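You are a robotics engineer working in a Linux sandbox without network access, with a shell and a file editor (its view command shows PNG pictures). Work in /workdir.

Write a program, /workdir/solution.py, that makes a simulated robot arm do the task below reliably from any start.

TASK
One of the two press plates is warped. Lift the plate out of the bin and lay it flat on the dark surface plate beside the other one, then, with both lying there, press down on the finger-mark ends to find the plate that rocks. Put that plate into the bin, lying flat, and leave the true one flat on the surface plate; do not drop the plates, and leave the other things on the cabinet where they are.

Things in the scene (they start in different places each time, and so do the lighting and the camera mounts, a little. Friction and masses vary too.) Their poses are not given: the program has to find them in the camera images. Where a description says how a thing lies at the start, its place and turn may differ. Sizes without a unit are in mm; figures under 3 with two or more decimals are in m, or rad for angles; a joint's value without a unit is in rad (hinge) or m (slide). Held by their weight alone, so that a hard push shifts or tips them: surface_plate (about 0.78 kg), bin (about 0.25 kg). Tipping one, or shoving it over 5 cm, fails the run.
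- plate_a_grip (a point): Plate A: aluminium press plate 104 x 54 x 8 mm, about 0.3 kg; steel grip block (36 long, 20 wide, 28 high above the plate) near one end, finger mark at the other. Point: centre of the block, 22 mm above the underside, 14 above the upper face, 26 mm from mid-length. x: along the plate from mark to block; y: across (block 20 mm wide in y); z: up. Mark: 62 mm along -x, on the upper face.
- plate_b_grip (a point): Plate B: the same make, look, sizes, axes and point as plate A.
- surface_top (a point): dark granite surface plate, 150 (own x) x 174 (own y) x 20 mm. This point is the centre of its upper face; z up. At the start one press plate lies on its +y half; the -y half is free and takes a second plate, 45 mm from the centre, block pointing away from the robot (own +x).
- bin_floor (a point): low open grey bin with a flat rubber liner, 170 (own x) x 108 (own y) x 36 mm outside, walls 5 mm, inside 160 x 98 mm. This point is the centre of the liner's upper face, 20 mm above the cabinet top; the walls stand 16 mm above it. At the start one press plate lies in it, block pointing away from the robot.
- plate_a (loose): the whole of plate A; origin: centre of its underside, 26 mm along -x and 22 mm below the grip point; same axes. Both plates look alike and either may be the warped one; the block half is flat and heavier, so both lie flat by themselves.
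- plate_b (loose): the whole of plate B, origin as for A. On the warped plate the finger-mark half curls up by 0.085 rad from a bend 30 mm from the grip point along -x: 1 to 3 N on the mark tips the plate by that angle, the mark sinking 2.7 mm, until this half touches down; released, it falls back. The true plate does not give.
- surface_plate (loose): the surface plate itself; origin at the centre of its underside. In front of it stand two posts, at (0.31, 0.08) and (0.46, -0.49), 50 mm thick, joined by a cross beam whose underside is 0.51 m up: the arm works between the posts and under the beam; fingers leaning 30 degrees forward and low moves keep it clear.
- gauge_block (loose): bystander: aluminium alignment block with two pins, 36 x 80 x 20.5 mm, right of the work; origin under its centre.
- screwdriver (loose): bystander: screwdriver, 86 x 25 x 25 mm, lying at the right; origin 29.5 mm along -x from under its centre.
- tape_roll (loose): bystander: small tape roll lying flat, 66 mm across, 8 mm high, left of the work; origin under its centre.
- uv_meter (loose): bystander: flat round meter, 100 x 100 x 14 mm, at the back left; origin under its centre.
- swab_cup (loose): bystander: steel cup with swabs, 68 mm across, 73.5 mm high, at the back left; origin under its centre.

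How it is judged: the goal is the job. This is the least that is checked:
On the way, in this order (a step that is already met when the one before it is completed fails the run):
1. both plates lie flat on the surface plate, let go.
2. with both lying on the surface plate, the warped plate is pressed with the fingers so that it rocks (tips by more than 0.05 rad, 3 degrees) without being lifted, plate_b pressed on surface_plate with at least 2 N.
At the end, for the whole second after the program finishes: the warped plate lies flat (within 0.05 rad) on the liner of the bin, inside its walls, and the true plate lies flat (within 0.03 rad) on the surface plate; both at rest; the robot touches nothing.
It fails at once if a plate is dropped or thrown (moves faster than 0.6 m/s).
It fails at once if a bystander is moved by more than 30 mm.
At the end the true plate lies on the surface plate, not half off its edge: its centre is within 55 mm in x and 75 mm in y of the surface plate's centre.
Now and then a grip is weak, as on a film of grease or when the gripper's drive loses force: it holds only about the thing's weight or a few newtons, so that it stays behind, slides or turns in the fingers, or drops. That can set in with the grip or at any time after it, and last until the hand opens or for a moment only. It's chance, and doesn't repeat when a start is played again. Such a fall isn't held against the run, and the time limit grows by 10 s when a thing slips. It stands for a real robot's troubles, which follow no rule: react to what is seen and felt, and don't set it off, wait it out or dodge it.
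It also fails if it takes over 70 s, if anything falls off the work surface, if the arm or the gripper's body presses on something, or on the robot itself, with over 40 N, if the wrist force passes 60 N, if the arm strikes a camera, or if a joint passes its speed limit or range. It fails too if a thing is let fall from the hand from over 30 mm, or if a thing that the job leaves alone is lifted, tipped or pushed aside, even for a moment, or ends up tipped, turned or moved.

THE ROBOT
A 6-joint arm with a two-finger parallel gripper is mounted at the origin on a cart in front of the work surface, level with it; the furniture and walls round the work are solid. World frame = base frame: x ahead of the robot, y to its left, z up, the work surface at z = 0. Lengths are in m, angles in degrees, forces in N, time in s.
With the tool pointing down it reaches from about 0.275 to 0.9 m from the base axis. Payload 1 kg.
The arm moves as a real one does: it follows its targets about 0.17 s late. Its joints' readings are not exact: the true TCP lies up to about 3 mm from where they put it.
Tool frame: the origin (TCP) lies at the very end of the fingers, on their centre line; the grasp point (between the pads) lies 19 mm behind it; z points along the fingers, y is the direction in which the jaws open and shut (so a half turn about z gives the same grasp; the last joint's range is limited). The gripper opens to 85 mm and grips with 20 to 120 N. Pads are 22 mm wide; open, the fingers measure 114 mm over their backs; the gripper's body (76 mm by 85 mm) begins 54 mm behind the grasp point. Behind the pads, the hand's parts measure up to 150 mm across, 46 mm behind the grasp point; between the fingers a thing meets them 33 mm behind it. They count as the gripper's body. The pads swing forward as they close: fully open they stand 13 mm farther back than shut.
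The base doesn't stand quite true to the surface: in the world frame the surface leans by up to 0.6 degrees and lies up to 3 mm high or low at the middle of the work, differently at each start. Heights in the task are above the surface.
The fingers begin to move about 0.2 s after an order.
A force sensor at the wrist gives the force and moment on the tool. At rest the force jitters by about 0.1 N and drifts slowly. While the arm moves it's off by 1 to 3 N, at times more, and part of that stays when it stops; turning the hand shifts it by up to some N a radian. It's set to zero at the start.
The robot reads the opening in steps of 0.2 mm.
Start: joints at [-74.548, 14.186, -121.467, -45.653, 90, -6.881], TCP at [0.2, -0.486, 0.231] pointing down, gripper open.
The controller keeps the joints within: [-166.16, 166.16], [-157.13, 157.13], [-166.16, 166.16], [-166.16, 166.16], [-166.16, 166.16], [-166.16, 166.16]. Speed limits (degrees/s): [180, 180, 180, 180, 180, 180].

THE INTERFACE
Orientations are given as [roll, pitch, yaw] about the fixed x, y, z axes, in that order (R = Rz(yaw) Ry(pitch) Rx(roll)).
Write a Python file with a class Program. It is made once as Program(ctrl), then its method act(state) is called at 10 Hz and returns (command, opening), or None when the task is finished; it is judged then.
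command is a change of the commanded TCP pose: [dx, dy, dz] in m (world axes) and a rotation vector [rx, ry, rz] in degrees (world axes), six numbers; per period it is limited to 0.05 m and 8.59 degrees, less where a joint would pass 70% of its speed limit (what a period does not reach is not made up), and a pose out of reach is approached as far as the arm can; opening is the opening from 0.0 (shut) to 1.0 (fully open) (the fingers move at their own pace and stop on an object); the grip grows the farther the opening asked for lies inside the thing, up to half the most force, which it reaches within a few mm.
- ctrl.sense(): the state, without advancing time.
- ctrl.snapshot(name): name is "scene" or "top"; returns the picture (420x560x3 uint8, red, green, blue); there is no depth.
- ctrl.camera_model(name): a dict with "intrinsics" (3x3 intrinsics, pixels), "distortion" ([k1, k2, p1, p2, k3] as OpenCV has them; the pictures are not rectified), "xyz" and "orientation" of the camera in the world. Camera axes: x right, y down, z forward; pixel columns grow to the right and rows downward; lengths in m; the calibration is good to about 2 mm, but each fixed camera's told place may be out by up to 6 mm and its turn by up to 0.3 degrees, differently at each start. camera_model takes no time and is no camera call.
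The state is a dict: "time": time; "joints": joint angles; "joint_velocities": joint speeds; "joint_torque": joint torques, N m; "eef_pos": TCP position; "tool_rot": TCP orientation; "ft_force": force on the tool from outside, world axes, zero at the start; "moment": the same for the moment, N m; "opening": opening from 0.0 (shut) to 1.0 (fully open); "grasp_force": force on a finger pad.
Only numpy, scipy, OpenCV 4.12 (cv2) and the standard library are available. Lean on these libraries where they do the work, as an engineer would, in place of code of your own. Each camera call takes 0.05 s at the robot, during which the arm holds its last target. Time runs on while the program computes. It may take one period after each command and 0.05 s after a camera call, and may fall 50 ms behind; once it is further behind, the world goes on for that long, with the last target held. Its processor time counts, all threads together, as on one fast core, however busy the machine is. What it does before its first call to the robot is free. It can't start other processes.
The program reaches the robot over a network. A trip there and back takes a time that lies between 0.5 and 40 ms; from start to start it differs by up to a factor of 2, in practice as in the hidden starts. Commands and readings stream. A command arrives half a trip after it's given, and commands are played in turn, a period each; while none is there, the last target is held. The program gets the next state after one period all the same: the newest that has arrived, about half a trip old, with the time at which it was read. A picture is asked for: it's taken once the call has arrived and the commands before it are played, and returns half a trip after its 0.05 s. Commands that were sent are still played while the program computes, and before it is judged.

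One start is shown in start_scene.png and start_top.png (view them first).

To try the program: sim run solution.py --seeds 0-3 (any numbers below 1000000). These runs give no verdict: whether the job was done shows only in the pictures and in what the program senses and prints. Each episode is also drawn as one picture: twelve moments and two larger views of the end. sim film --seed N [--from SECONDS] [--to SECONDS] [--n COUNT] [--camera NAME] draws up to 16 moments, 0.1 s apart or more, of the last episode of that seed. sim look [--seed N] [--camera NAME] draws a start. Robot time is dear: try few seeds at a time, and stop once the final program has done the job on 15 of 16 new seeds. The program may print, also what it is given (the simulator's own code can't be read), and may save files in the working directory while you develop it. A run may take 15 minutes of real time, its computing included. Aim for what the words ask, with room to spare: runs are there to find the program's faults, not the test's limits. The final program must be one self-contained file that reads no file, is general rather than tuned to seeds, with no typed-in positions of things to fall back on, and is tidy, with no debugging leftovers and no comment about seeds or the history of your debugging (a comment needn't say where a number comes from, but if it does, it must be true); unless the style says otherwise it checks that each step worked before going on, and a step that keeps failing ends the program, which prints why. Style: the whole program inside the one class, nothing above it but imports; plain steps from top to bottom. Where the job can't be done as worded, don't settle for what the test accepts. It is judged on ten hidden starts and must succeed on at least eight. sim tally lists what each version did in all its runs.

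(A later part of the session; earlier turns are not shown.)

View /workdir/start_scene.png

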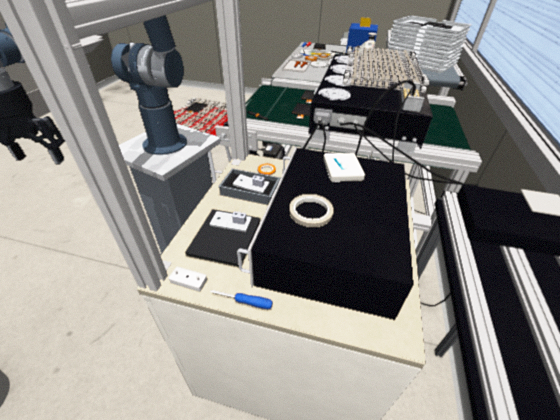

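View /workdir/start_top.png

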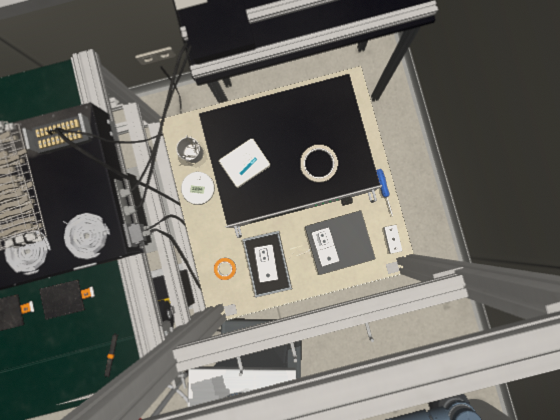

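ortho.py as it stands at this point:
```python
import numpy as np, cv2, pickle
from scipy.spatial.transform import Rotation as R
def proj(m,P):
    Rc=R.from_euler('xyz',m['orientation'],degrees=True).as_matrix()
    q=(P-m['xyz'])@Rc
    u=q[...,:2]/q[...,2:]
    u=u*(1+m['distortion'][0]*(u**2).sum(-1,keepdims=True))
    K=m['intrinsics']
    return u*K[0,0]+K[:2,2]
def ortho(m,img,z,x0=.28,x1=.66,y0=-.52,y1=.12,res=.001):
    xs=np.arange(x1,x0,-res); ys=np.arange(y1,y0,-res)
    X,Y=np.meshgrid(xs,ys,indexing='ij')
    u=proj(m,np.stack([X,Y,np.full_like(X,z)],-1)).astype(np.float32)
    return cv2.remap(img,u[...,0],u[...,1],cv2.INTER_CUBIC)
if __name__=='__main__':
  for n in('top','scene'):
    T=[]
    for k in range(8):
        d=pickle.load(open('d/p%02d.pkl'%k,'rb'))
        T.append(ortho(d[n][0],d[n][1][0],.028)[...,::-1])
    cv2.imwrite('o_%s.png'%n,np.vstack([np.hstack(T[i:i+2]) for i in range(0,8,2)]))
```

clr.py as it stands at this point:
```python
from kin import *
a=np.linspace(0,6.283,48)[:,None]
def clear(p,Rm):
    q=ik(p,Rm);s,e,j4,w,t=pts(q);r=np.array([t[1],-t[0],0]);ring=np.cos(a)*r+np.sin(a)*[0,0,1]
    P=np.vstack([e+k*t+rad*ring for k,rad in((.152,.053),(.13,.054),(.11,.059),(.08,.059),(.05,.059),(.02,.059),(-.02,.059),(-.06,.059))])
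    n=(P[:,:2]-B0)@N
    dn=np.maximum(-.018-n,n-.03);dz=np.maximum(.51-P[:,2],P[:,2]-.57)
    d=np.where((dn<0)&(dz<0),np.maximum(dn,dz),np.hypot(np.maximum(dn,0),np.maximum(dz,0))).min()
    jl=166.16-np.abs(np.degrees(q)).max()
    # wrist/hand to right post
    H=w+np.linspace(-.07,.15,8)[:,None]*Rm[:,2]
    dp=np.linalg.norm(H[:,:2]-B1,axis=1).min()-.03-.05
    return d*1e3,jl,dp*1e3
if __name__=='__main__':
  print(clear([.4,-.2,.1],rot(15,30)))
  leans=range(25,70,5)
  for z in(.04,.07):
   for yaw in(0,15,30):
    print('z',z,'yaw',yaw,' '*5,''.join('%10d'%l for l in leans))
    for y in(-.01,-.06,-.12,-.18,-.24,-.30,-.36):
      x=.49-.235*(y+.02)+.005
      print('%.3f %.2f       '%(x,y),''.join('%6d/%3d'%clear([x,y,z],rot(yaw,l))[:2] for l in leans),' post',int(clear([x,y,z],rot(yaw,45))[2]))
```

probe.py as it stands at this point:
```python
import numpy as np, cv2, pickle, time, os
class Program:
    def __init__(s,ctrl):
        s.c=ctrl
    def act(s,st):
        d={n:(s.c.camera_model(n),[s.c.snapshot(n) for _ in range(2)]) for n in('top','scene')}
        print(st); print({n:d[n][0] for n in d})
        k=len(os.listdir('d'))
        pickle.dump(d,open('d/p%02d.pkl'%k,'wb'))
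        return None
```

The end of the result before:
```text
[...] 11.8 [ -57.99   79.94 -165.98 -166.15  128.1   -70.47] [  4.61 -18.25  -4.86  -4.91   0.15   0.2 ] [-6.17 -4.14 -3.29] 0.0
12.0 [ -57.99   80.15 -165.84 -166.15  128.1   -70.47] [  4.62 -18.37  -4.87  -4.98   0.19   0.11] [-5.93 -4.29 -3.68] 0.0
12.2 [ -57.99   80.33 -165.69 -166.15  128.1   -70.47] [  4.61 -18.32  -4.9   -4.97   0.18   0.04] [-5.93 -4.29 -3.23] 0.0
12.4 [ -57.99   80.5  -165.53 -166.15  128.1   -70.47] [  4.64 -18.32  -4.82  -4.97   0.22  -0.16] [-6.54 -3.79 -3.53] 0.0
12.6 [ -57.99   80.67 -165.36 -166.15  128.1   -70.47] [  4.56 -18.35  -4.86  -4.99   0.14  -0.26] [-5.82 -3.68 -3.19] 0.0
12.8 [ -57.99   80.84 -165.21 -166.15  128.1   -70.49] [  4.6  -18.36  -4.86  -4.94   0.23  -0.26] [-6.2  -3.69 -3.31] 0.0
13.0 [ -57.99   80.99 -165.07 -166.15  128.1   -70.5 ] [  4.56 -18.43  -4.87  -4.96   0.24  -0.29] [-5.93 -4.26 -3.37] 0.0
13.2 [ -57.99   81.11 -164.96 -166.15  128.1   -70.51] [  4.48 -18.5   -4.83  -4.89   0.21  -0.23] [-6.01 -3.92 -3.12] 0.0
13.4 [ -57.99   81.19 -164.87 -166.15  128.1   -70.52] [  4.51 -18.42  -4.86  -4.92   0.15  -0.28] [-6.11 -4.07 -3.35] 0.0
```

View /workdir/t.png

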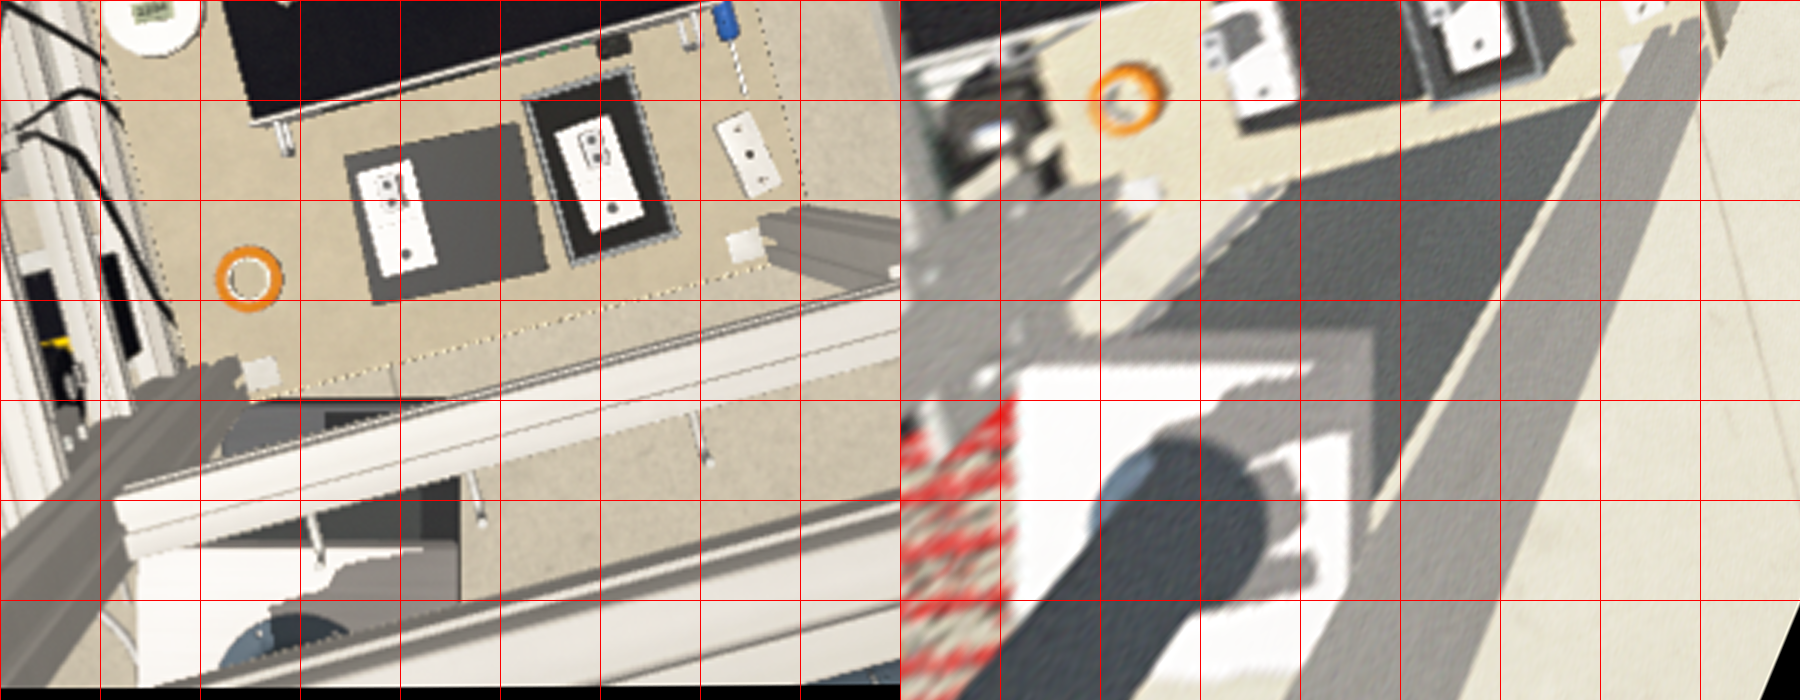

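```bash
cd /workdir; sed -i "s/        print(st).*//; s/k=len(os.listdir('d'))/k=int(d['top'][0]['xyz'][0]*1e6)/; s/p%02d.pkl/p%d.pkl/" probe.py; sim run probe.py --seeds 8-19 | tail -1; ls d
cat > perc.py <<'E'
import numpy as np,cv2,pickle,glob,time
from scipy.spatial.transform import Rotation as R
from scipy.optimize import differential_evolution,minimize
from ortho import proj,ortho
def sample(m,g,P):
    u=proj(m,P).astype(np.float32)
    return cv2.remap(g,u[...,0],u[...,1],cv2.INTER_LINEAR)
def rect(l,w,z,grow,n=10):
    s=np.linspace(-.85,.85,n);o=np.ones(n)
    a,b=l/2+grow,w/2+grow
    return np.vstack([np.c_[s*l/2,o*b,o*z],np.c_[s*l/2,-o*b,o*z],np.c_[o*a,s*w/2,o*z],np.c_[-o*a,s*w/2,o*z]])
def place(P,X):
    c,s=np.cos(X[:,2:3]),np.sin(X[:,2:3])
    return np.stack([X[:,:1]+c*P[:,0]-s*P[:,1],X[:,1:2]+s*P[:,0]+c*P[:,1],0*c+P[:,2]],-1)
def fit(m,g,bright,dark,X0,span):
    def sc(X):
        d=sample(m,g,place(bright,X))-sample(m,g,place(dark,X))
        return np.tanh(d/.8).mean(1)
    x=np.array(X0);span=np.array(span);G=np.stack(np.meshgrid(*[np.linspace(-1,1,13)]*3),-1).reshape(-1,3)
    for k in range(3):
        X=x+G*span;s=sc(X);x=X[s.argmax()];span=span/4
    return x,s.max()
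def grey(im): return np.log(cv2.GaussianBlur(im.astype(np.float32).mean(2),(0,0),.6)+30)
def plates(m,im):
    o=ortho(m,grey(im),.028,res=.002)
    best=None
    S=[]
    angs=np.radians(np.arange(-30,61,6))
    for a in angs:
        X,Y=np.meshgrid(-np.arange(-35,36)*.002,-np.arange(-35,36)*.002,indexing='ij')
        u=np.abs(X*np.cos(a)+Y*np.sin(a))-.052;v=np.abs(-X*np.sin(a)+Y*np.cos(a))-.027
        d=np.maximum(u,v);i=((d<0)&(d>-.01))*1.;e=((d>0)&(d<.008))*1.
        S.append(cv2.filter2D(o,-1,i/i.sum()-e/e.sum()))
    S=np.array(S);M=S.max(0);out=[]
    for k in range(3):
        r,c=np.unravel_index(M.argmax(),M.shape);out.append((np.array([.66-r*.002,.12-c*.002,angs[S[:,r,c].argmax()]]),M[r,c]))
        cv2.circle(M,(int(c),int(r)),25,0,-1)
    return out
def scene(d):
    m,ims=d['top'];im=np.mean(ims,0);g=grey(im)
    pl=plates(m,im);P=[];S=[];Bn=[]
    for x,s in pl[:2]:
        x,s=fit(m,g,rect(.104,.054,.028,-.002),rect(.104,.054,.028,.002),x,[.005,.005,.1]);P.append(x)
        Bn.append(fit(m,g,rect(.16,.098,.036,.003),rect(.16,.098,.036,-.004),[x[0],x[1],.26],[.024,.02,.3]))
        S.append(fit(m,g,rect(.15,.174,.02,.003),rect(.15,.174,.02,-.003),[x[0]+.012,x[1]-.043,.26],[.024,.02,.3]))
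    k=int(Bn[1][1]+S[0][1]>Bn[0][1]+S[1][1])
    return P[k],P[1-k],Bn[k][0],S[1-k][0],[p[1] for p in pl],[Bn[k][1],S[1-k][1],Bn[1-k][1],S[k][1]]
if __name__=='__main__':
  np.set_printoptions(precision=3,suppress=True,linewidth=200)
  L=[];T=[]
  for f in sorted(glob.glob('d/p*.pkl')):
    d=pickle.load(open(f,'rb'));t=time.time();r=scene(d);L.append(r[:4])
    print(*[(x*[1e3,1e3,57.3]).round().astype(int) for x in r[:4]],np.array(r[4]),np.array(r[5]),round(time.time()-t,2))
    o=ortho(d['top'][0],d['top'][1][0],.028)[...,::-1].copy()
    for x,(l,w) in zip(r[:4],((.104,.054),(.104,.054),(.165,.103),(.15,.174))):
        c=place(np.array([[l,w,0],[l,-w,0],[-l,-w,0],[-l,w,0]])/2,x[None])[0]
        cv2.polylines(o,[np.c_[(.12-c[:,1])*1e3,(.66-c[:,0])*1e3].round().astype(np.int32)],True,(0,0,255))
    T.append(o[20:310,70:560])
  pickle.dump(L,open('d/L.pkl','wb'))
  cv2.imwrite('t.png',np.vstack([np.hstack(T[i:i+4]) for i in range(0,20,4)]))
E
python3 perc.py
```

View /workdir/t.png

```text
12 run
m.pkl
p00.pkl
p01.pkl
p02.pkl
p03.pkl
p04.pkl
p05.pkl
p06.pkl
p07.pkl
p509610.pkl
p520103.pkl
p522077.pkl
p522273.pkl
p523781.pkl
p526245.pkl
p527720.pkl
p530342.pkl
p533595.pkl
p544303.pkl
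p548762.pkl
p558384.pkl
[ 531 -268   11] [471 -67  16] [ 528 -267   12] [ 478 -113   11] [0.992 0.686 0.397] [0.794 0.53  0.313 0.332] 0.59
[467 -45  17] [ 483 -175   11] [463 -44  14] [ 502 -216   18] [0.982 0.735 0.391] [0.749 0.605 0.32  0.346] 0.43
[477 -77  11] [ 498 -201   15] [476 -79  13] [ 515 -241   15] [0.986 0.455 0.385] [0.815 0.362 0.203 0.361] 0.44
[ 527 -296   20] [483 -97  15] [ 535 -296   16] [ 488 -145   11] [0.983 0.618 0.338] [0.722 0.526 0.272 0.296] 0.46
[471 -31  11] [ 513 -266   12] [464 -37  11] [ 518 -309   13] [1.017 0.494 0.425] [0.827 0.505 0.279 0.331] 0.51
[ 526 -283   11] [477 -74  17] [ 523 -288   12] [ 486 -122   12] [1.003 0.536 0.403] [0.819 0.528 0.279 0.299] 0.32
[466 -65  21] [ 519 -200   11] [467 -65  18] [ 529 -240   13] [1.062 0.616 0.445] [0.812 0.527 0.272 0.361] 0.45
[ 538 -300   10] [ 463 -109   10] [ 532 -305   14] [ 477 -147   14] [0.766 0.512 0.3  ] [0.662 0.459 0.253 0.245] 0.51
[465 -85  15] [ 503 -217   17] [460 -91  15] [ 516 -257   12] [1.028 0.633 0.336] [0.792 0.51  0.267 0.312] 0.46
[472 -36  14] [ 514 -261   19] [468 -37  17] [ 529 -303   18] [0.995 0.584 0.406] [0.814 0.499 0.33  0.316] 0.46
[424 -35  11] [ 527 -259    9] [428 -34  12] [ 532 -297   13] [1.05  0.483 0.391] [0.792 0.465 0.264 0.31 ] 0.33
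[ 501 -211   13] [452  -9  14] [ 504 -206   13] [459 -53  11] [1.012 0.831 0.361] [0.777 0.544 0.424 0.324] 0.33
[ 486 -128   11] [ 522 -250   15] [ 484 -131   15] [ 528 -297   12] [0.859 0.543 0.282] [0.68  0.462 0.257 0.268] 0.42
[ 476 -101   19] [ 546 -285   11] [ 474 -107   18] [ 552 -324   14] [0.994 0.62  0.369] [0.813 0.569 0.312 0.306] 0.35
[ 527 -295   12] [473 -68  13] [ 519 -293   14] [ 477 -114   12] [0.753 0.447 0.283] [0.715 0.433 0.241 0.262] 0.47
[ 530 -299   12] [466 -40  14] [ 535 -301   14] [479 -81  17] [0.976 0.458 0.375] [0.831 0.441 0.233 0.317] 0.51
[ 500 -143   12] [ 524 -259   16] [ 497 -149   18] [ 536 -300   17] [0.994 0.578 0.403] [0.834 0.524 0.3   0.395] 0.45
[ 519 -273   16] [453 -66  10] [ 512 -279   16] [ 469 -106   14] [0.868 0.657 0.276] [0.634 0.51  0.275 0.252] 0.3
[ 515 -294   13] [472 -86  14] [ 511 -299   18] [ 477 -133   12] [0.828 0.544 0.282] [0.694 0.426 0.251 0.264] 0.29
[468 -18  11] [ 493 -147   10] [469 -21  11] [ 498 -189   13] [0.819 0.49  0.294] [0.645 0.355 0.23  0.261] 0.3
```

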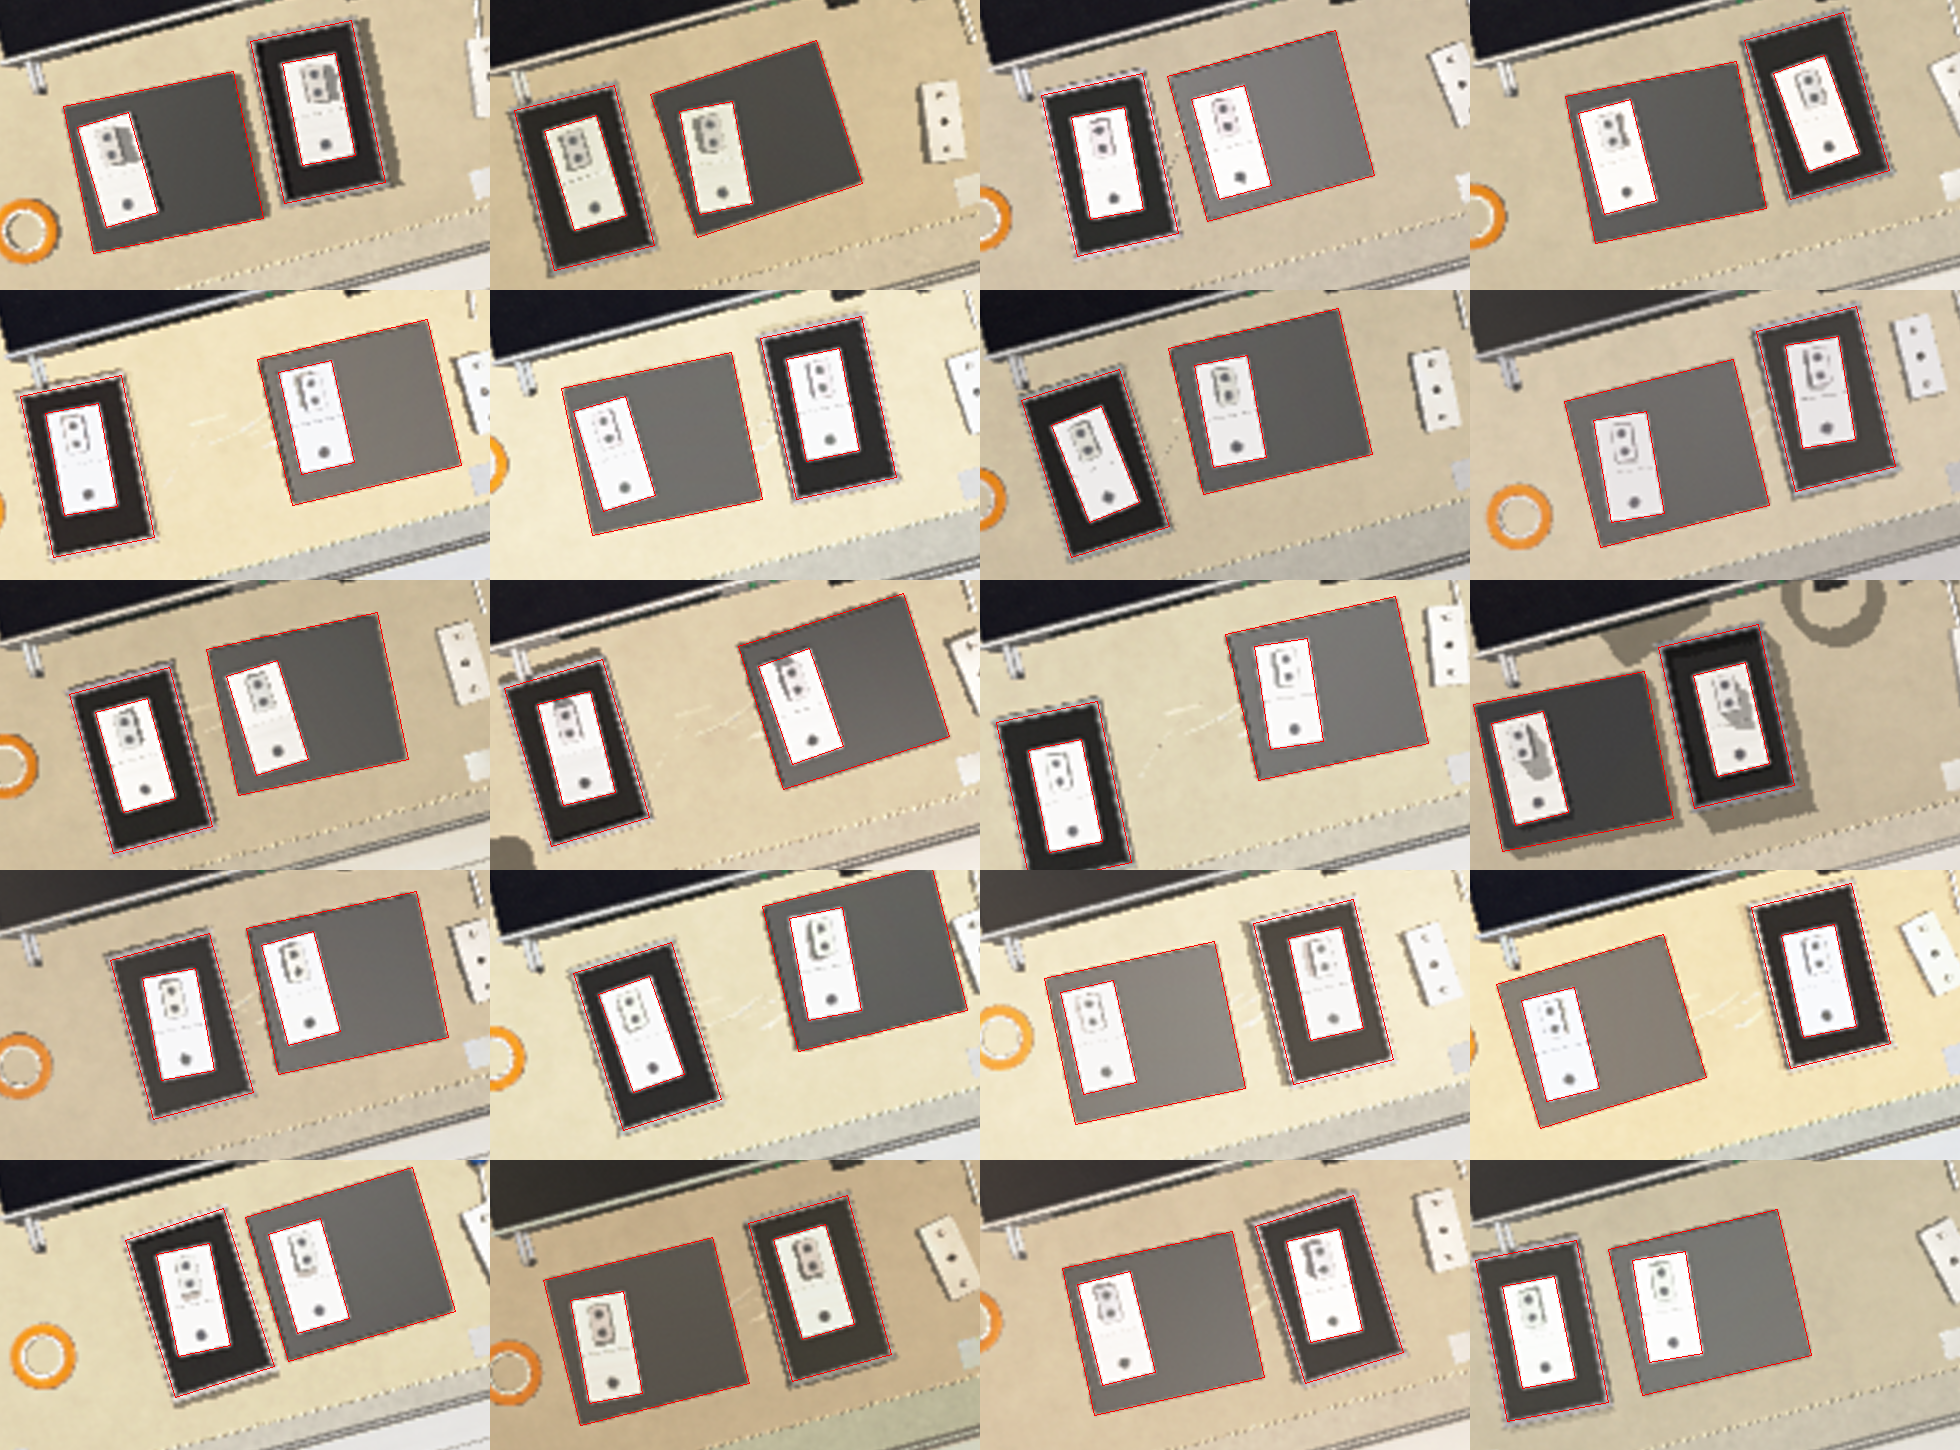

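```bash
cd /workdir; cat > feas.py <<'E'
from clr import *
import pickle
L=pickle.load(open('d/L.pkl','rb'))
def tcp(x,lean,dz=0):
    l=np.radians(lean);d=.024+.017*np.sin(l)
    return np.array([x[0]+d*np.cos(x[2]),x[1]+d*np.sin(x[2]),.031+.011*np.sin(l)+dz])
def ok(x,lean,dz=0):
    c,j,p=clear(tcp(x,lean,dz),rot(np.degrees(x[2]),lean));return c>12 and j>1.5 and p>10
def rng(X):
    g=[l for l in range(20,66) if any(ok(x,l) for x in X)]
    return (g[0],g[-1]) if g else None
def var(x,dxs,das): return [np.array([x[0]+d*np.cos(x[2]),x[1]+d*np.sin(x[2]),x[2]+np.radians(a)]) for d in dxs for a in das]
for pb,ps,b,s in L:
    slot=np.array([s[0]+.045*np.sin(s[2]),s[1]-.045*np.cos(s[2]),s[2]])
    print('y %4d %4d %4d'%(pb[1]*1e3,ps[1]*1e3,slot[1]*1e3),'pickbin',rng([pb]),'slot',rng([slot]),rng(var(slot,(-.01,.01),(-8,8))),'| pickother',rng([ps]),'bin',rng([b]),rng(var(b,(-.014,.014),(-8,8))))
E
python3 feas.py
```

```text
y -268  -67 -157 pickbin (45, 65) slot (37, 57) (35, 65) | pickother (33, 46) bin (45, 65) (42, 65)
y  -44 -175 -259 pickbin (32, 44) slot (47, 65) (44, 65) | pickother (38, 59) bin (31, 42) (28, 48)
y  -76 -201 -284 pickbin (33, 45) slot (47, 65) (44, 65) | pickother (42, 65) bin (33, 46) (30, 54)
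y -296  -97 -189 pickbin (49, 65) slot (40, 64) (37, 65) | pickother (35, 51) bin (47, 65) (44, 65)
y  -31 -266 -353 pickbin (30, 41) slot (48, 65) (44, 65) | pickother (45, 65) bin (30, 40) (28, 46)
y -282  -74 -165 pickbin (45, 65) slot (39, 60) (36, 65) | pickother (34, 48) bin (46, 65) (43, 65)
y  -64 -199 -283 pickbin (34, 49) slot (46, 65) (43, 65) | pickother (41, 65) bin (33, 46) (30, 55)
y -300 -108 -190 pickbin (45, 65) slot (40, 65) (37, 65) | pickother (32, 45) bin (47, 65) (43, 65)
y  -85 -216 -301 pickbin (33, 46) slot (46, 65) (43, 65) | pickother (44, 65) bin (32, 46) (30, 55)
y  -36 -260 -346 pickbin (31, 43) slot (50, 65) (45, 65) | pickother (48, 65) bin (31, 43) (29, 50)
y  -35 -258 -340 pickbin (25, 33) slot (47, 65) (44, 65) | pickother (43, 65) bin (26, 34) (23, 39)
y -211   -9  -97 pickbin (42, 65) slot (33, 46) (30, 53) | pickother (28, 38) bin (42, 65) (38, 65)
y -128 -250 -340 pickbin (36, 52) slot (47, 65) (43, 65) | pickother (46, 65) bin (37, 56) (34, 65)
y -101 -284 -368 pickbin (36, 54) slot (47, 65) (43, 65) | pickother (45, 65) bin (35, 53) (32, 64)
y -295  -68 -158 pickbin (46, 65) slot (38, 58) (35, 65) | pickother (32, 45) bin (46, 65) (43, 65)
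y -298  -40 -124 pickbin (46, 65) slot (38, 58) (35, 65) | pickother (31, 42) bin (46, 65) (44, 65)
y -143 -258 -343 pickbin (38, 58) slot (49, 65) (45, 65) | pickother (47, 65) bin (40, 64) (37, 65)
y -273  -66 -149 pickbin (47, 65) slot (37, 57) (34, 65) | pickother (30, 40) bin (47, 65) (43, 65)
y -294  -85 -176 pickbin (46, 65) slot (39, 61) (36, 65) | pickother (33, 47) bin (49, 65) (45, 65)
y  -18 -147 -233 pickbin (30, 40) slot (44, 65) (40, 65) | pickother (37, 55) bin (30, 41) (28, 46)
```

```bash
cd /workdir; cat > entry.py <<'E'
from clr import *
from scipy.ndimage import gaussian_filter1d
np.set_printoptions(precision=3,suppress=True,linewidth=200)
def rep(p):
    Rm=rot(p[3],p[4]);q=ik(p[:3],Rm);s,e,j4,w,t=pts(q)
    nmax=(e[:2]-B0)@N+.152*t[:2]@N+.06*abs(np.array([t[1],-t[0]])@N)
    H=p[:3]-np.linspace(0,.29,12)[:,None]*Rm[:,2]
    print(p,np.degrees(q).round(),'ez %.3f nmax %.3f post %.3f'%(e[2],nmax,np.linalg.norm(H[:,:2]-B1,axis=1).min()),'j4',j4,'n4 %.3f ntcp %.3f'%((j4[:2]+.06*t[:2]-B0)@N,(p[:2]-B0)@N))
W=np.array([[.2,-.486,.231,-67.7,0],[.30,-.40,.11,-30,42],[.39,-.29,.075,0,48],[.44,-.2,.075,15,46]])
for i in range(3):
    for u in np.linspace(0,1,6)[:-1]: rep(W[i]+(W[i+1]-W[i])*u)
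rep(W[-1]);print()
for p in([.575,-.36,.04,15,55],[.575,-.36,.07,15,60],[.51,-.37,.035,15,55],[.5,-.2,.04,15,58],[.45,-.2,.07,15,50],[.47,-.08,.04,15,44],[.4,-.03,.07,15,28]): rep(np.array(p))
E
python3 entry.py
```

```text
[  0.2    -0.486   0.231 -67.7     0.   ] [ -75.   14. -121.  -46.   90.] ez 0.697 nmax -0.166 post 0.260 j4 [ 0.09  -0.324  0.458] n4 -0.256 ntcp -0.250
[  0.22   -0.469   0.207 -60.16    8.4  ] [ -73.   17. -131.  -67.   92.] ez 0.691 nmax -0.160 post 0.241 j4 [ 0.089 -0.283  0.405] n4 -0.247 ntcp -0.227
[  0.24   -0.452   0.183 -52.62   16.8  ] [ -71.   25. -140.  -91.   95.] ez 0.671 nmax -0.153 post 0.223 j4 [ 0.084 -0.25   0.349] n4 -0.243 ntcp -0.203
[  0.26   -0.434   0.158 -45.08   25.2  ] [ -71.   37. -145. -115.  101.] ez 0.626 nmax -0.146 post 0.208 j4 [ 0.077 -0.224  0.291] n4 -0.243 ntcp -0.179
[  0.28   -0.417   0.134 -37.54   33.6  ] [ -71.   52. -147. -138.  108.] ez 0.550 nmax -0.143 post 0.194 j4 [ 0.069 -0.206  0.233] n4 -0.246 ntcp -0.156
[  0.3   -0.4    0.11 -30.    42.  ] [ -72.   66. -145. -155.  117.] ez 0.461 nmax -0.147 post 0.184 j4 [ 0.062 -0.196  0.176] n4 -0.250 ntcp -0.132
[  0.318  -0.378   0.103 -24.     43.2  ] [ -71.   69. -145. -157.  120.] ez 0.445 nmax -0.134 post 0.181 j4 [ 0.065 -0.188  0.168] n4 -0.245 ntcp -0.109
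[  0.336  -0.356   0.096 -18.     44.4  ] [ -69.   71. -145. -158.  123.] ez 0.431 nmax -0.120 post 0.183 j4 [ 0.07  -0.182  0.161] n4 -0.239 ntcp -0.086
[  0.354  -0.334   0.089 -12.     45.6  ] [ -67.   73. -145. -158.  126.] ez 0.420 nmax -0.105 post 0.189 j4 [ 0.075 -0.177  0.154] n4 -0.233 ntcp -0.063
[ 0.372 -0.312  0.082 -6.    46.8  ] [ -65.   74. -144. -157.  129.] ez 0.412 nmax -0.088 post 0.199 j4 [ 0.082 -0.174  0.148] n4 -0.227 ntcp -0.040
[ 0.39  -0.29   0.075  0.    48.   ] [ -63.   74. -143. -155.  131.] ez 0.406 nmax -0.071 post 0.212 j4 [ 0.089 -0.172  0.142] n4 -0.219 ntcp -0.017
[ 0.4   -0.272  0.075  3.    47.6  ] [ -60.   74. -144. -154.  131.] ez 0.410 nmax -0.055 post 0.226 j4 [ 0.095 -0.167  0.146] n4 -0.212 ntcp -0.003
[ 0.41  -0.254  0.075  6.    47.2  ] [ -58.   73. -144. -153.  131.] ez 0.414 nmax -0.039 post 0.241 j4 [ 0.102 -0.163  0.149] n4 -0.206 ntcp 0.012
[ 0.42  -0.236  0.075  9.    46.8  ] [ -55.   73. -145. -152.  131.] ez 0.419 nmax -0.023 post 0.257 j4 [ 0.109 -0.158  0.153] n4 -0.198 ntcp 0.026
[ 0.43  -0.218  0.075 12.    46.4  ] [ -53.   72. -145. -151.  131.] ez 0.424 nmax -0.007 post 0.272 j4 [ 0.117 -0.155  0.156] n4 -0.191 ntcp 0.040
[ 0.44  -0.2    0.075 15.    46.   ] [ -50.   71. -145. -149.  131.] ez 0.430 nmax 0.008 post 0.285 j4 [ 0.125 -0.151  0.159] n4 -0.183 ntcp 0.054

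[ 0.575 -0.36   0.04  15.    55.   ] [ -52.   73. -106. -118.  139.] ez 0.415 nmax -0.002 post 0.096 j4 [ 0.246 -0.318  0.08 ] n4 -0.108 ntcp 0.144
[ 0.575 -0.36   0.07  15.    60.   ] [ -53.   73. -106. -121.  144.] ez 0.418 nmax -0.008 post 0.096 j4 [ 0.241 -0.323  0.083] n4 -0.113 ntcp 0.144
[ 0.51  -0.37   0.035 15.    55.   ] [ -58.   71. -115. -118.  142.] ez 0.428 nmax -0.044 post 0.103 j4 [ 0.187 -0.304  0.095] n4 -0.159 ntcp 0.079
[ 0.5  -0.2   0.04 15.   58.  ] [ -47.   84. -126. -156.  139.] ez 0.341 nmax 0.034 post 0.270 j4 [ 0.167 -0.182  0.05 ] n4 -0.152 ntcp 0.112
[ 0.45 -0.2   0.07 15.   50.  ] [ -51.   75. -141. -153.  134.] ez 0.403 nmax 0.010 post 0.283 j4 [ 0.128 -0.156  0.134] n4 -0.182 ntcp 0.064
[ 0.47 -0.08  0.04 15.   44.  ] [ -31.   84. -140. -168.  120.] ez 0.341 nmax 0.116 post 0.393 j4 [ 0.153 -0.094  0.1  ] n4 -0.153 ntcp 0.114
[ 0.4  -0.03  0.07 15.   28.  ] [ -23.   78. -159. -170.  107.] ez 0.381 nmax 0.141 post 0.460 j4 [ 0.115 -0.049  0.198] n4 -0.185 ntcp 0.059
```

```bash
cd /workdir; cat > solution.py <<'E'
import cv2
import numpy as np
from scipy.interpolate import PchipInterpolator
from scipy.spatial.transform import Rotation


class Program:
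    POSTS = np.array([[0.31, 0.08], [0.46, -0.49]])
    FLOOR = 0.020
    TIP = np.array([0.031, 0.019])
    SHUT, GRIP, STRADDLE = 0.0, 0.15, 0.50

    def __init__(self, ctrl):
        self.ctrl = ctrl
        self.steps = self.job()
        self.jaws = 1.0
        self.grip_lean = None
        self.state = None

    def act(self, state):
        self.state = state
        try:
            return next(self.steps, None)
        except RuntimeError as why:
            print("Stopped:", why)
            return None

    def job(self):
        self.cameras = {n: self.ctrl.camera_model(n) for n in ("top", "scene")}
        self.pose = np.array([.2, -.486, .231, -67.667, 0.])
        pb, ps, b, s = self.survey()
        print(pb, ps, b, s)
        self.jaws = self.SHUT
        slot = self.shifted(s, 0, -0.045)
        yield from self.move([[.30, -.40, .11, -30, 42], [.39, -.29, .085, 0, 49], [*self.shifted(pb, -.036)[:2], .07, pb[2], 45]], 0.25, free=2)
        yield from self.wait(0.5)
        self.look()
        yield from self.move([[*self.shifted(pb, -.036)[:2], .045, pb[2], 45]], 0.1)
        yield from self.wait(0.5)
        self.look()
        yield from self.transfer(pb, slot, ps)
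        for p in (slot, ps):
            self.jaws = self.SHUT
            m = self.shifted(p, -.036 + .008)
            yield from self.move([[*self.shifted(p, -.036)[:2], .07, p[2], 45], [*m[:2], .049, p[2], 45]], 0.2)
            yield from self.wait(0.5)
            self.look()
            yield from self.touch(0.02, 0.005, 5.0)
            yield from self.wait(0.8)
            self.look()
            yield from self.move([self.pose + [0, 0, .035, 0, 0]], 0.05)
        yield from self.transfer(ps, b, None)
        self.look()

    def transfer(self, src, dst, other):
        lean = np.clip(np.mean(self.lean_range(self.tip(dst, .03))), *self.lean_range(self.tip(src, .012)))
        self.jaws = self.STRADDLE
        yield from self.move([[*self.shifted(src, -.03)[:2], .07, src[2], lean], [*self.tip(src, .012), lean]], 0.2)
        yield from self.wait(0.4)
        self.look()
        yield from self.touch(0.03, 0.01, 3.0)
        yield from self.wait(0.3)
        z = self.state["eef_pos"][2]
        yield from self.move([self.pose + [0, 0, z - self.pose[2] + .004, 0, 0]], 0.05)
        yield from self.wait(0.3)
        self.jaws = self.GRIP
        yield from self.wait(1.0)
        self.look()
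        self.grip_lean = lean = self.pose[4]
        dz = self.pose[2] - self.tip(src)[2]
        print("lean", lean, "dz", dz)
        yield from self.move([[*self.tip(src, dz + .025), lean]], 0.08)
        yield from self.wait(0.5)
        self.look()
        way = []
        if other is not None and (src[1] - other[1]) * (dst[1] - other[1]) < 0:
            side = np.sign(src[1] - other[1])
            way = [[*self.tip(self.shifted(other, -.058, k * side * .055), dz + .025), lean] for k in (1, -1)]
        yield from self.move(way + [[*self.tip(dst, dz + .025), lean]], 0.2)
        yield from self.wait(0.3)
        self.look()
        yield from self.move([[*self.tip(dst, dz + .008), lean]], 0.08)
        yield from self.wait(0.4)
        yield from self.touch(0.02, 0.01, 3.0)
        yield from self.wait(0.3)
        tilt = self.pose[4] - lean
        print("tilt", tilt)
        self.look()
        along, up = self.swing(tilt)
        self.grip_lean = None
        for k in range(12):
            self.jaws = min(self.jaws + 0.01, 0.3)
            yield self.step(self.pose)
        self.jaws = self.STRADDLE
        yield from self.wait(0.5)
        self.look()
        yield from self.move([[*self.shifted(dst, -.03)[:2], .075, dst[2], self.pose[4]]], 0.15)

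    # ---- geometry
    @staticmethod
    def shifted(place, along, across=0.0):
        c, s = np.cos(np.radians(place[2])), np.sin(np.radians(place[2]))
        return place + [c * along - s * across, s * along + c * across, 0]

    def tip(self, place, lift=0.0):
        x, y, yaw = self.shifted(place, self.TIP[0])
        return np.array([x, y, self.FLOOR + self.TIP[1] + lift, yaw])

    def swing(self, tilt):
        a = np.radians(tilt)
        x, z = self.TIP[0] + 0.052 * np.sign(a), self.TIP[1]
        return x * np.cos(a) - z * np.sin(a) - x, x * np.sin(a) + z * np.cos(a) - z

    def lean_range(self, point):
        x, y, z, yaw = point[:4]
        leans = np.arange(10.0, 62.0, 0.1)
        along, up = (0, 0) if self.grip_lean is None else self.swing(leans - self.grip_lean)
        s, c = np.sin(np.radians(leans)), np.cos(np.radians(leans))
        yaw = np.radians(yaw)
        back = 0.2268 * s - along
        wx, wy, wz = x - back * np.cos(yaw), y - back * np.sin(yaw), z + up + 0.2268 * c
        reach = np.sqrt(wx ** 2 + wy ** 2 - 0.0629 ** 2)
        base = np.arctan2(wy, wx) - np.arctan2(0.0629, reach)
        link = np.arctan2(c, s * np.cos(yaw - base))
        r, h = reach - 0.1858 * np.sin(link), wz - 0.2957 - 0.1858 * np.cos(link)
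        elbow = np.arccos(np.clip((r * r + h * h - 0.4142 ** 2 - 0.3346 ** 2) / (2 * 0.4142 * 0.3346), -1, 1))
        shoulder = np.arctan2(r, h) - np.arctan2(0.3346 * np.sin(elbow), 0.4142 + 0.3346 * np.cos(elbow))
        under = 0.2957 + 0.4142 * np.cos(shoulder) < 0.437
        free = np.maximum(elbow, shoulder + elbow - link) < np.radians(164.5)
        good = leans[under & free]
        if not len(good):
            raise RuntimeError("out of reach")
        return good[0], good[-1]

    def safe(self, pose):
        pose = np.array(pose, float)
        pose[4] = np.clip(pose[4], *self.lean_range(pose))
        if self.grip_lean is not None:
            along, up = self.swing(pose[4] - self.grip_lean)
            pose[:3] += [along * np.cos(np.radians(pose[3])), along * np.sin(np.radians(pose[3])), up]
        return pose

    # ---- motion
    def step(self, pose):
        turn = [Rotation.from_euler("xyz", [180, -p[4], p[3]], degrees=True) for p in (self.pose, pose)]
        command = np.r_[pose[:3] - self.pose[:3], (turn[1] * turn[0].inv()).as_rotvec(degrees=True)]
        self.pose = pose
        return command, self.jaws

    def wait(self, seconds):
        for _ in range(round(seconds * 10)):
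            yield self.step(self.pose)

    def move(self, points, speed, free=0):
        start = self.pose.copy()
        if self.grip_lean is not None:
            along, up = self.swing(start[4] - self.grip_lean)
            start[:3] -= [along * np.cos(np.radians(start[3])), along * np.sin(np.radians(start[3])), up]
            start[4] = self.grip_lean
        points = np.array([start, *points], float)
        legs = np.linalg.norm(np.diff(points, axis=0) * [1, 1, 1, .003, .003], axis=1) + 1e-6
        arc = np.r_[0, np.cumsum(legs)]
        path = PchipInterpolator(arc, points)
        n = max(4, int(np.ceil(10 * (arc[-1] / speed * 1.57 + 0.1))))
        for s in arc[-1] * (1 - np.cos(np.pi * np.arange(1, n + 1) / n)) / 2:
            yield self.step(path(s) if s <= arc[free] else self.safe(path(s)))

    def touch(self, depth, speed, force):
        zero = self.state["ft_force"][2]
        for _ in range(int(depth / speed * 10)):
            yield self.step(self.pose - [0, 0, speed / 10, 0, 0])
            if self.state["ft_force"][2] - zero > force:
                return
        raise RuntimeError("no touch")

    # ---- vision
    def look(self, frames=1):
        out = {}
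        for n in self.cameras:
            im = np.mean([self.ctrl.snapshot(n) for _ in range(frames)], axis=(0, 3), dtype=np.float32)
            out[n] = np.log(cv2.GaussianBlur(im, (0, 0), .6) + 30)
        return out

    def sample(self, view, name, points):
        m = self.cameras[name]
        q = (points - m["xyz"]) @ Rotation.from_euler("xyz", m["orientation"], degrees=True).as_matrix()
        u = q[..., :2] / q[..., 2:]
        u *= 1 + m["distortion"][0] * (u ** 2).sum(-1, keepdims=True)
        u = (u * np.diag(m["intrinsics"])[:2] + m["intrinsics"][:2, 2]).astype(np.float32)
        return cv2.remap(view[name], u[..., 0], u[..., 1], cv2.INTER_LINEAR)

    @staticmethod
    def outline(l, w, z, grow):
        s, o = np.linspace(-.85, .85, 10), np.ones(10)
        a, b = l / 2 + grow, w / 2 + grow
        return np.vstack([np.c_[s * l / 2, o * b, o * z], np.c_[s * l / 2, -o * b, o * z], np.c_[o * a, s * w / 2, o * z], np.c_[-o * a, s * w / 2, o * z]])

    def fit(self, view, bright, dark, x, span):
        def at(P, X):
            c, s = np.cos(np.radians(X[:, 2:3])), np.sin(np.radians(X[:, 2:3]))
            return self.sample(view, "top", np.stack([X[:, :1] + c * P[:, 0] - s * P[:, 1], X[:, 1:2] + s * P[:, 0] + c * P[:, 1], 0 * c + P[:, 2]], -1))
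        G = np.stack(np.meshgrid(*[np.linspace(-1, 1, 11)] * 3), -1).reshape(-1, 3)
        for k in range(3):
            X = x + G * span / 4 ** k
            s = np.tanh((at(bright, X) - at(dark, X)) / .8).mean(1)
            x = X[s.argmax()]
        return x, s.max()

    def survey(self):
        view = self.look(2)
        X, Y = np.meshgrid(.66 - .002 * np.arange(190), .12 - .002 * np.arange(320), indexing="ij")
        o = self.sample(view, "top", np.stack([X, Y, 0 * X + .028], -1))
        S, angs = [], np.arange(-3, 34, 6.)
        for a in np.radians(angs):
            X, Y = np.meshgrid(-np.arange(-35, 36) * .002, -np.arange(-35, 36) * .002, indexing='ij')
            d = np.maximum(np.abs(X * np.cos(a) + Y * np.sin(a)) - .052, np.abs(-X * np.sin(a) + Y * np.cos(a)) - .027)
            i = ((d < 0) & (d > -.01)) * 1.; e = ((d > 0) & (d < .008)) * 1.
            S.append(cv2.filter2D(o, -1, i / i.sum() - e / e.sum()))
        S = np.array(S); M = S.max(0); P = []; B = []; F = []
        for k in range(2):
            r, c = np.unravel_index(M.argmax(), M.shape)
            x = np.array([.66 - r * .002, .12 - c * .002, angs[S[:, r, c].argmax()]])
            cv2.circle(M, (int(c), int(r)), 25, 0, -1)
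            x, s = self.fit(view, self.outline(.104, .054, .028, -.002), self.outline(.104, .054, .028, .002), x, [.005, .005, 6]); P.append(x)
            B.append(self.fit(view, self.outline(.16, .098, .036, .003), self.outline(.16, .098, .036, -.004), x, [.02, .018, 14]))
            F.append(self.fit(view, self.outline(.15, .174, .02, .003), self.outline(.15, .174, .02, -.003), self.shifted(x, 0, -.045), [.02, .018, 14]))
        k = int(B[1][1] + F[0][1] > B[0][1] + F[1][1])
        return P[k], P[1 - k], B[k][0], F[1 - k][0]
E
cat > dbg_tail.py <<'E'


import pickle as _p, time as _t
class _C:
    def __init__(s,c,o): s.c=c; s.o=o
    def sense(s): return s.c.sense()
    def camera_model(s,n): return s.c.camera_model(n)
    def snapshot(s,n):
        im=s.c.snapshot(n); s.o._w(('pic',n,im,s.o.state)); return im
_P=Program
class Program(_P):
    def __init__(s,c):
        s._f=None
        _P.__init__(s,_C(c,s))
    def _w(s,x):
        if s._f is None:
            cams={n:s.ctrl.camera_model(n) for n in('top','scene')}
            k=int(cams['top']['xyz'][0]*1e6); print('log',k)
            s._f=open('d/r%d.pkl'%k,'wb'); _p.dump(('cams',cams),s._f)
        _p.dump(x,s._f); s._f.flush()
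    def act(s,st):
        r=_P.act(s,st)
        names=[];g=s.steps
        while g is not None and getattr(g,'gi_code',None): names.append(g.gi_code.co_name); g=g.gi_yieldfrom
        s._w(('st',st,s.pose.copy(),s.jaws,'/'.join(names[1:])))
        return r
E
cat > go.sh <<'E'
cat solution.py dbg_tail.py > dbg.py; sim run dbg.py --seeds $1
E
cat > rd.py <<'E'
import pickle,numpy as np
def load(k):
    f=open('d/r%s.pkl'%k,'rb');S=[];P=[]
    while 1:
        try:x=pickle.load(f)
        except Exception:break
        if x[0]=='cams':C=x[1]
        elif x[0]=='st':S.append(x[1:])
        else:P.append(x[1:])
    return C,S,P
if __name__=='__main__':
    import sys
    C,S,P=load(sys.argv[1]);a,b=map(float,sys.argv[2:4])
    np.set_printoptions(precision=2,suppress=True,linewidth=200,floatmode='fixed')
    for st,p,j,n in S:
        if a<=st['time']<=b: print('%5.2f z%6.1f cz%6.1f ex%5.1f ey%5.1f l%4.1f'%(st['time'],st['eef_pos'][2]*1e3,p[2]*1e3,*(st['eef_pos'][:2]-p[:2])*1e3,p[4]),'F%5.1f%5.1f%5.1f'%tuple(st['ft_force']),'M%6.2f%6.2f%6.2f'%tuple(st['moment']),'j%.3f o%.3f g%4.1f'%(j,st['opening'],st['grasp_force']),n)
E
sh go.sh 0
```

```text
seed 0: ran (46.7 s, 0.12 s of it while the program computed)
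  peaks (forces smoothed over 0.04 s; joint_speed as a share of its limit): {'wrist_N': 19.26, 'joint_speed': 0.58}
  printed:
    log 550506
    [ 0.5271875 -0.2960625 19.275    ] [ 0.4834375 -0.0970625 14.7      ] [ 0.5344375 -0.2962875 16.3      ] [ 0.48785661 -0.14531455 11.375     ]
    lean 53.79999999999984 dz 0.0027279547012471275
    tilt 0.0
    lean 50.19999999999986 dz 0.003180002270639408
    tilt 0.9999999999999929
seed 0 drawn, picture: /workdir/pics/film_23_0.png
1 run
```

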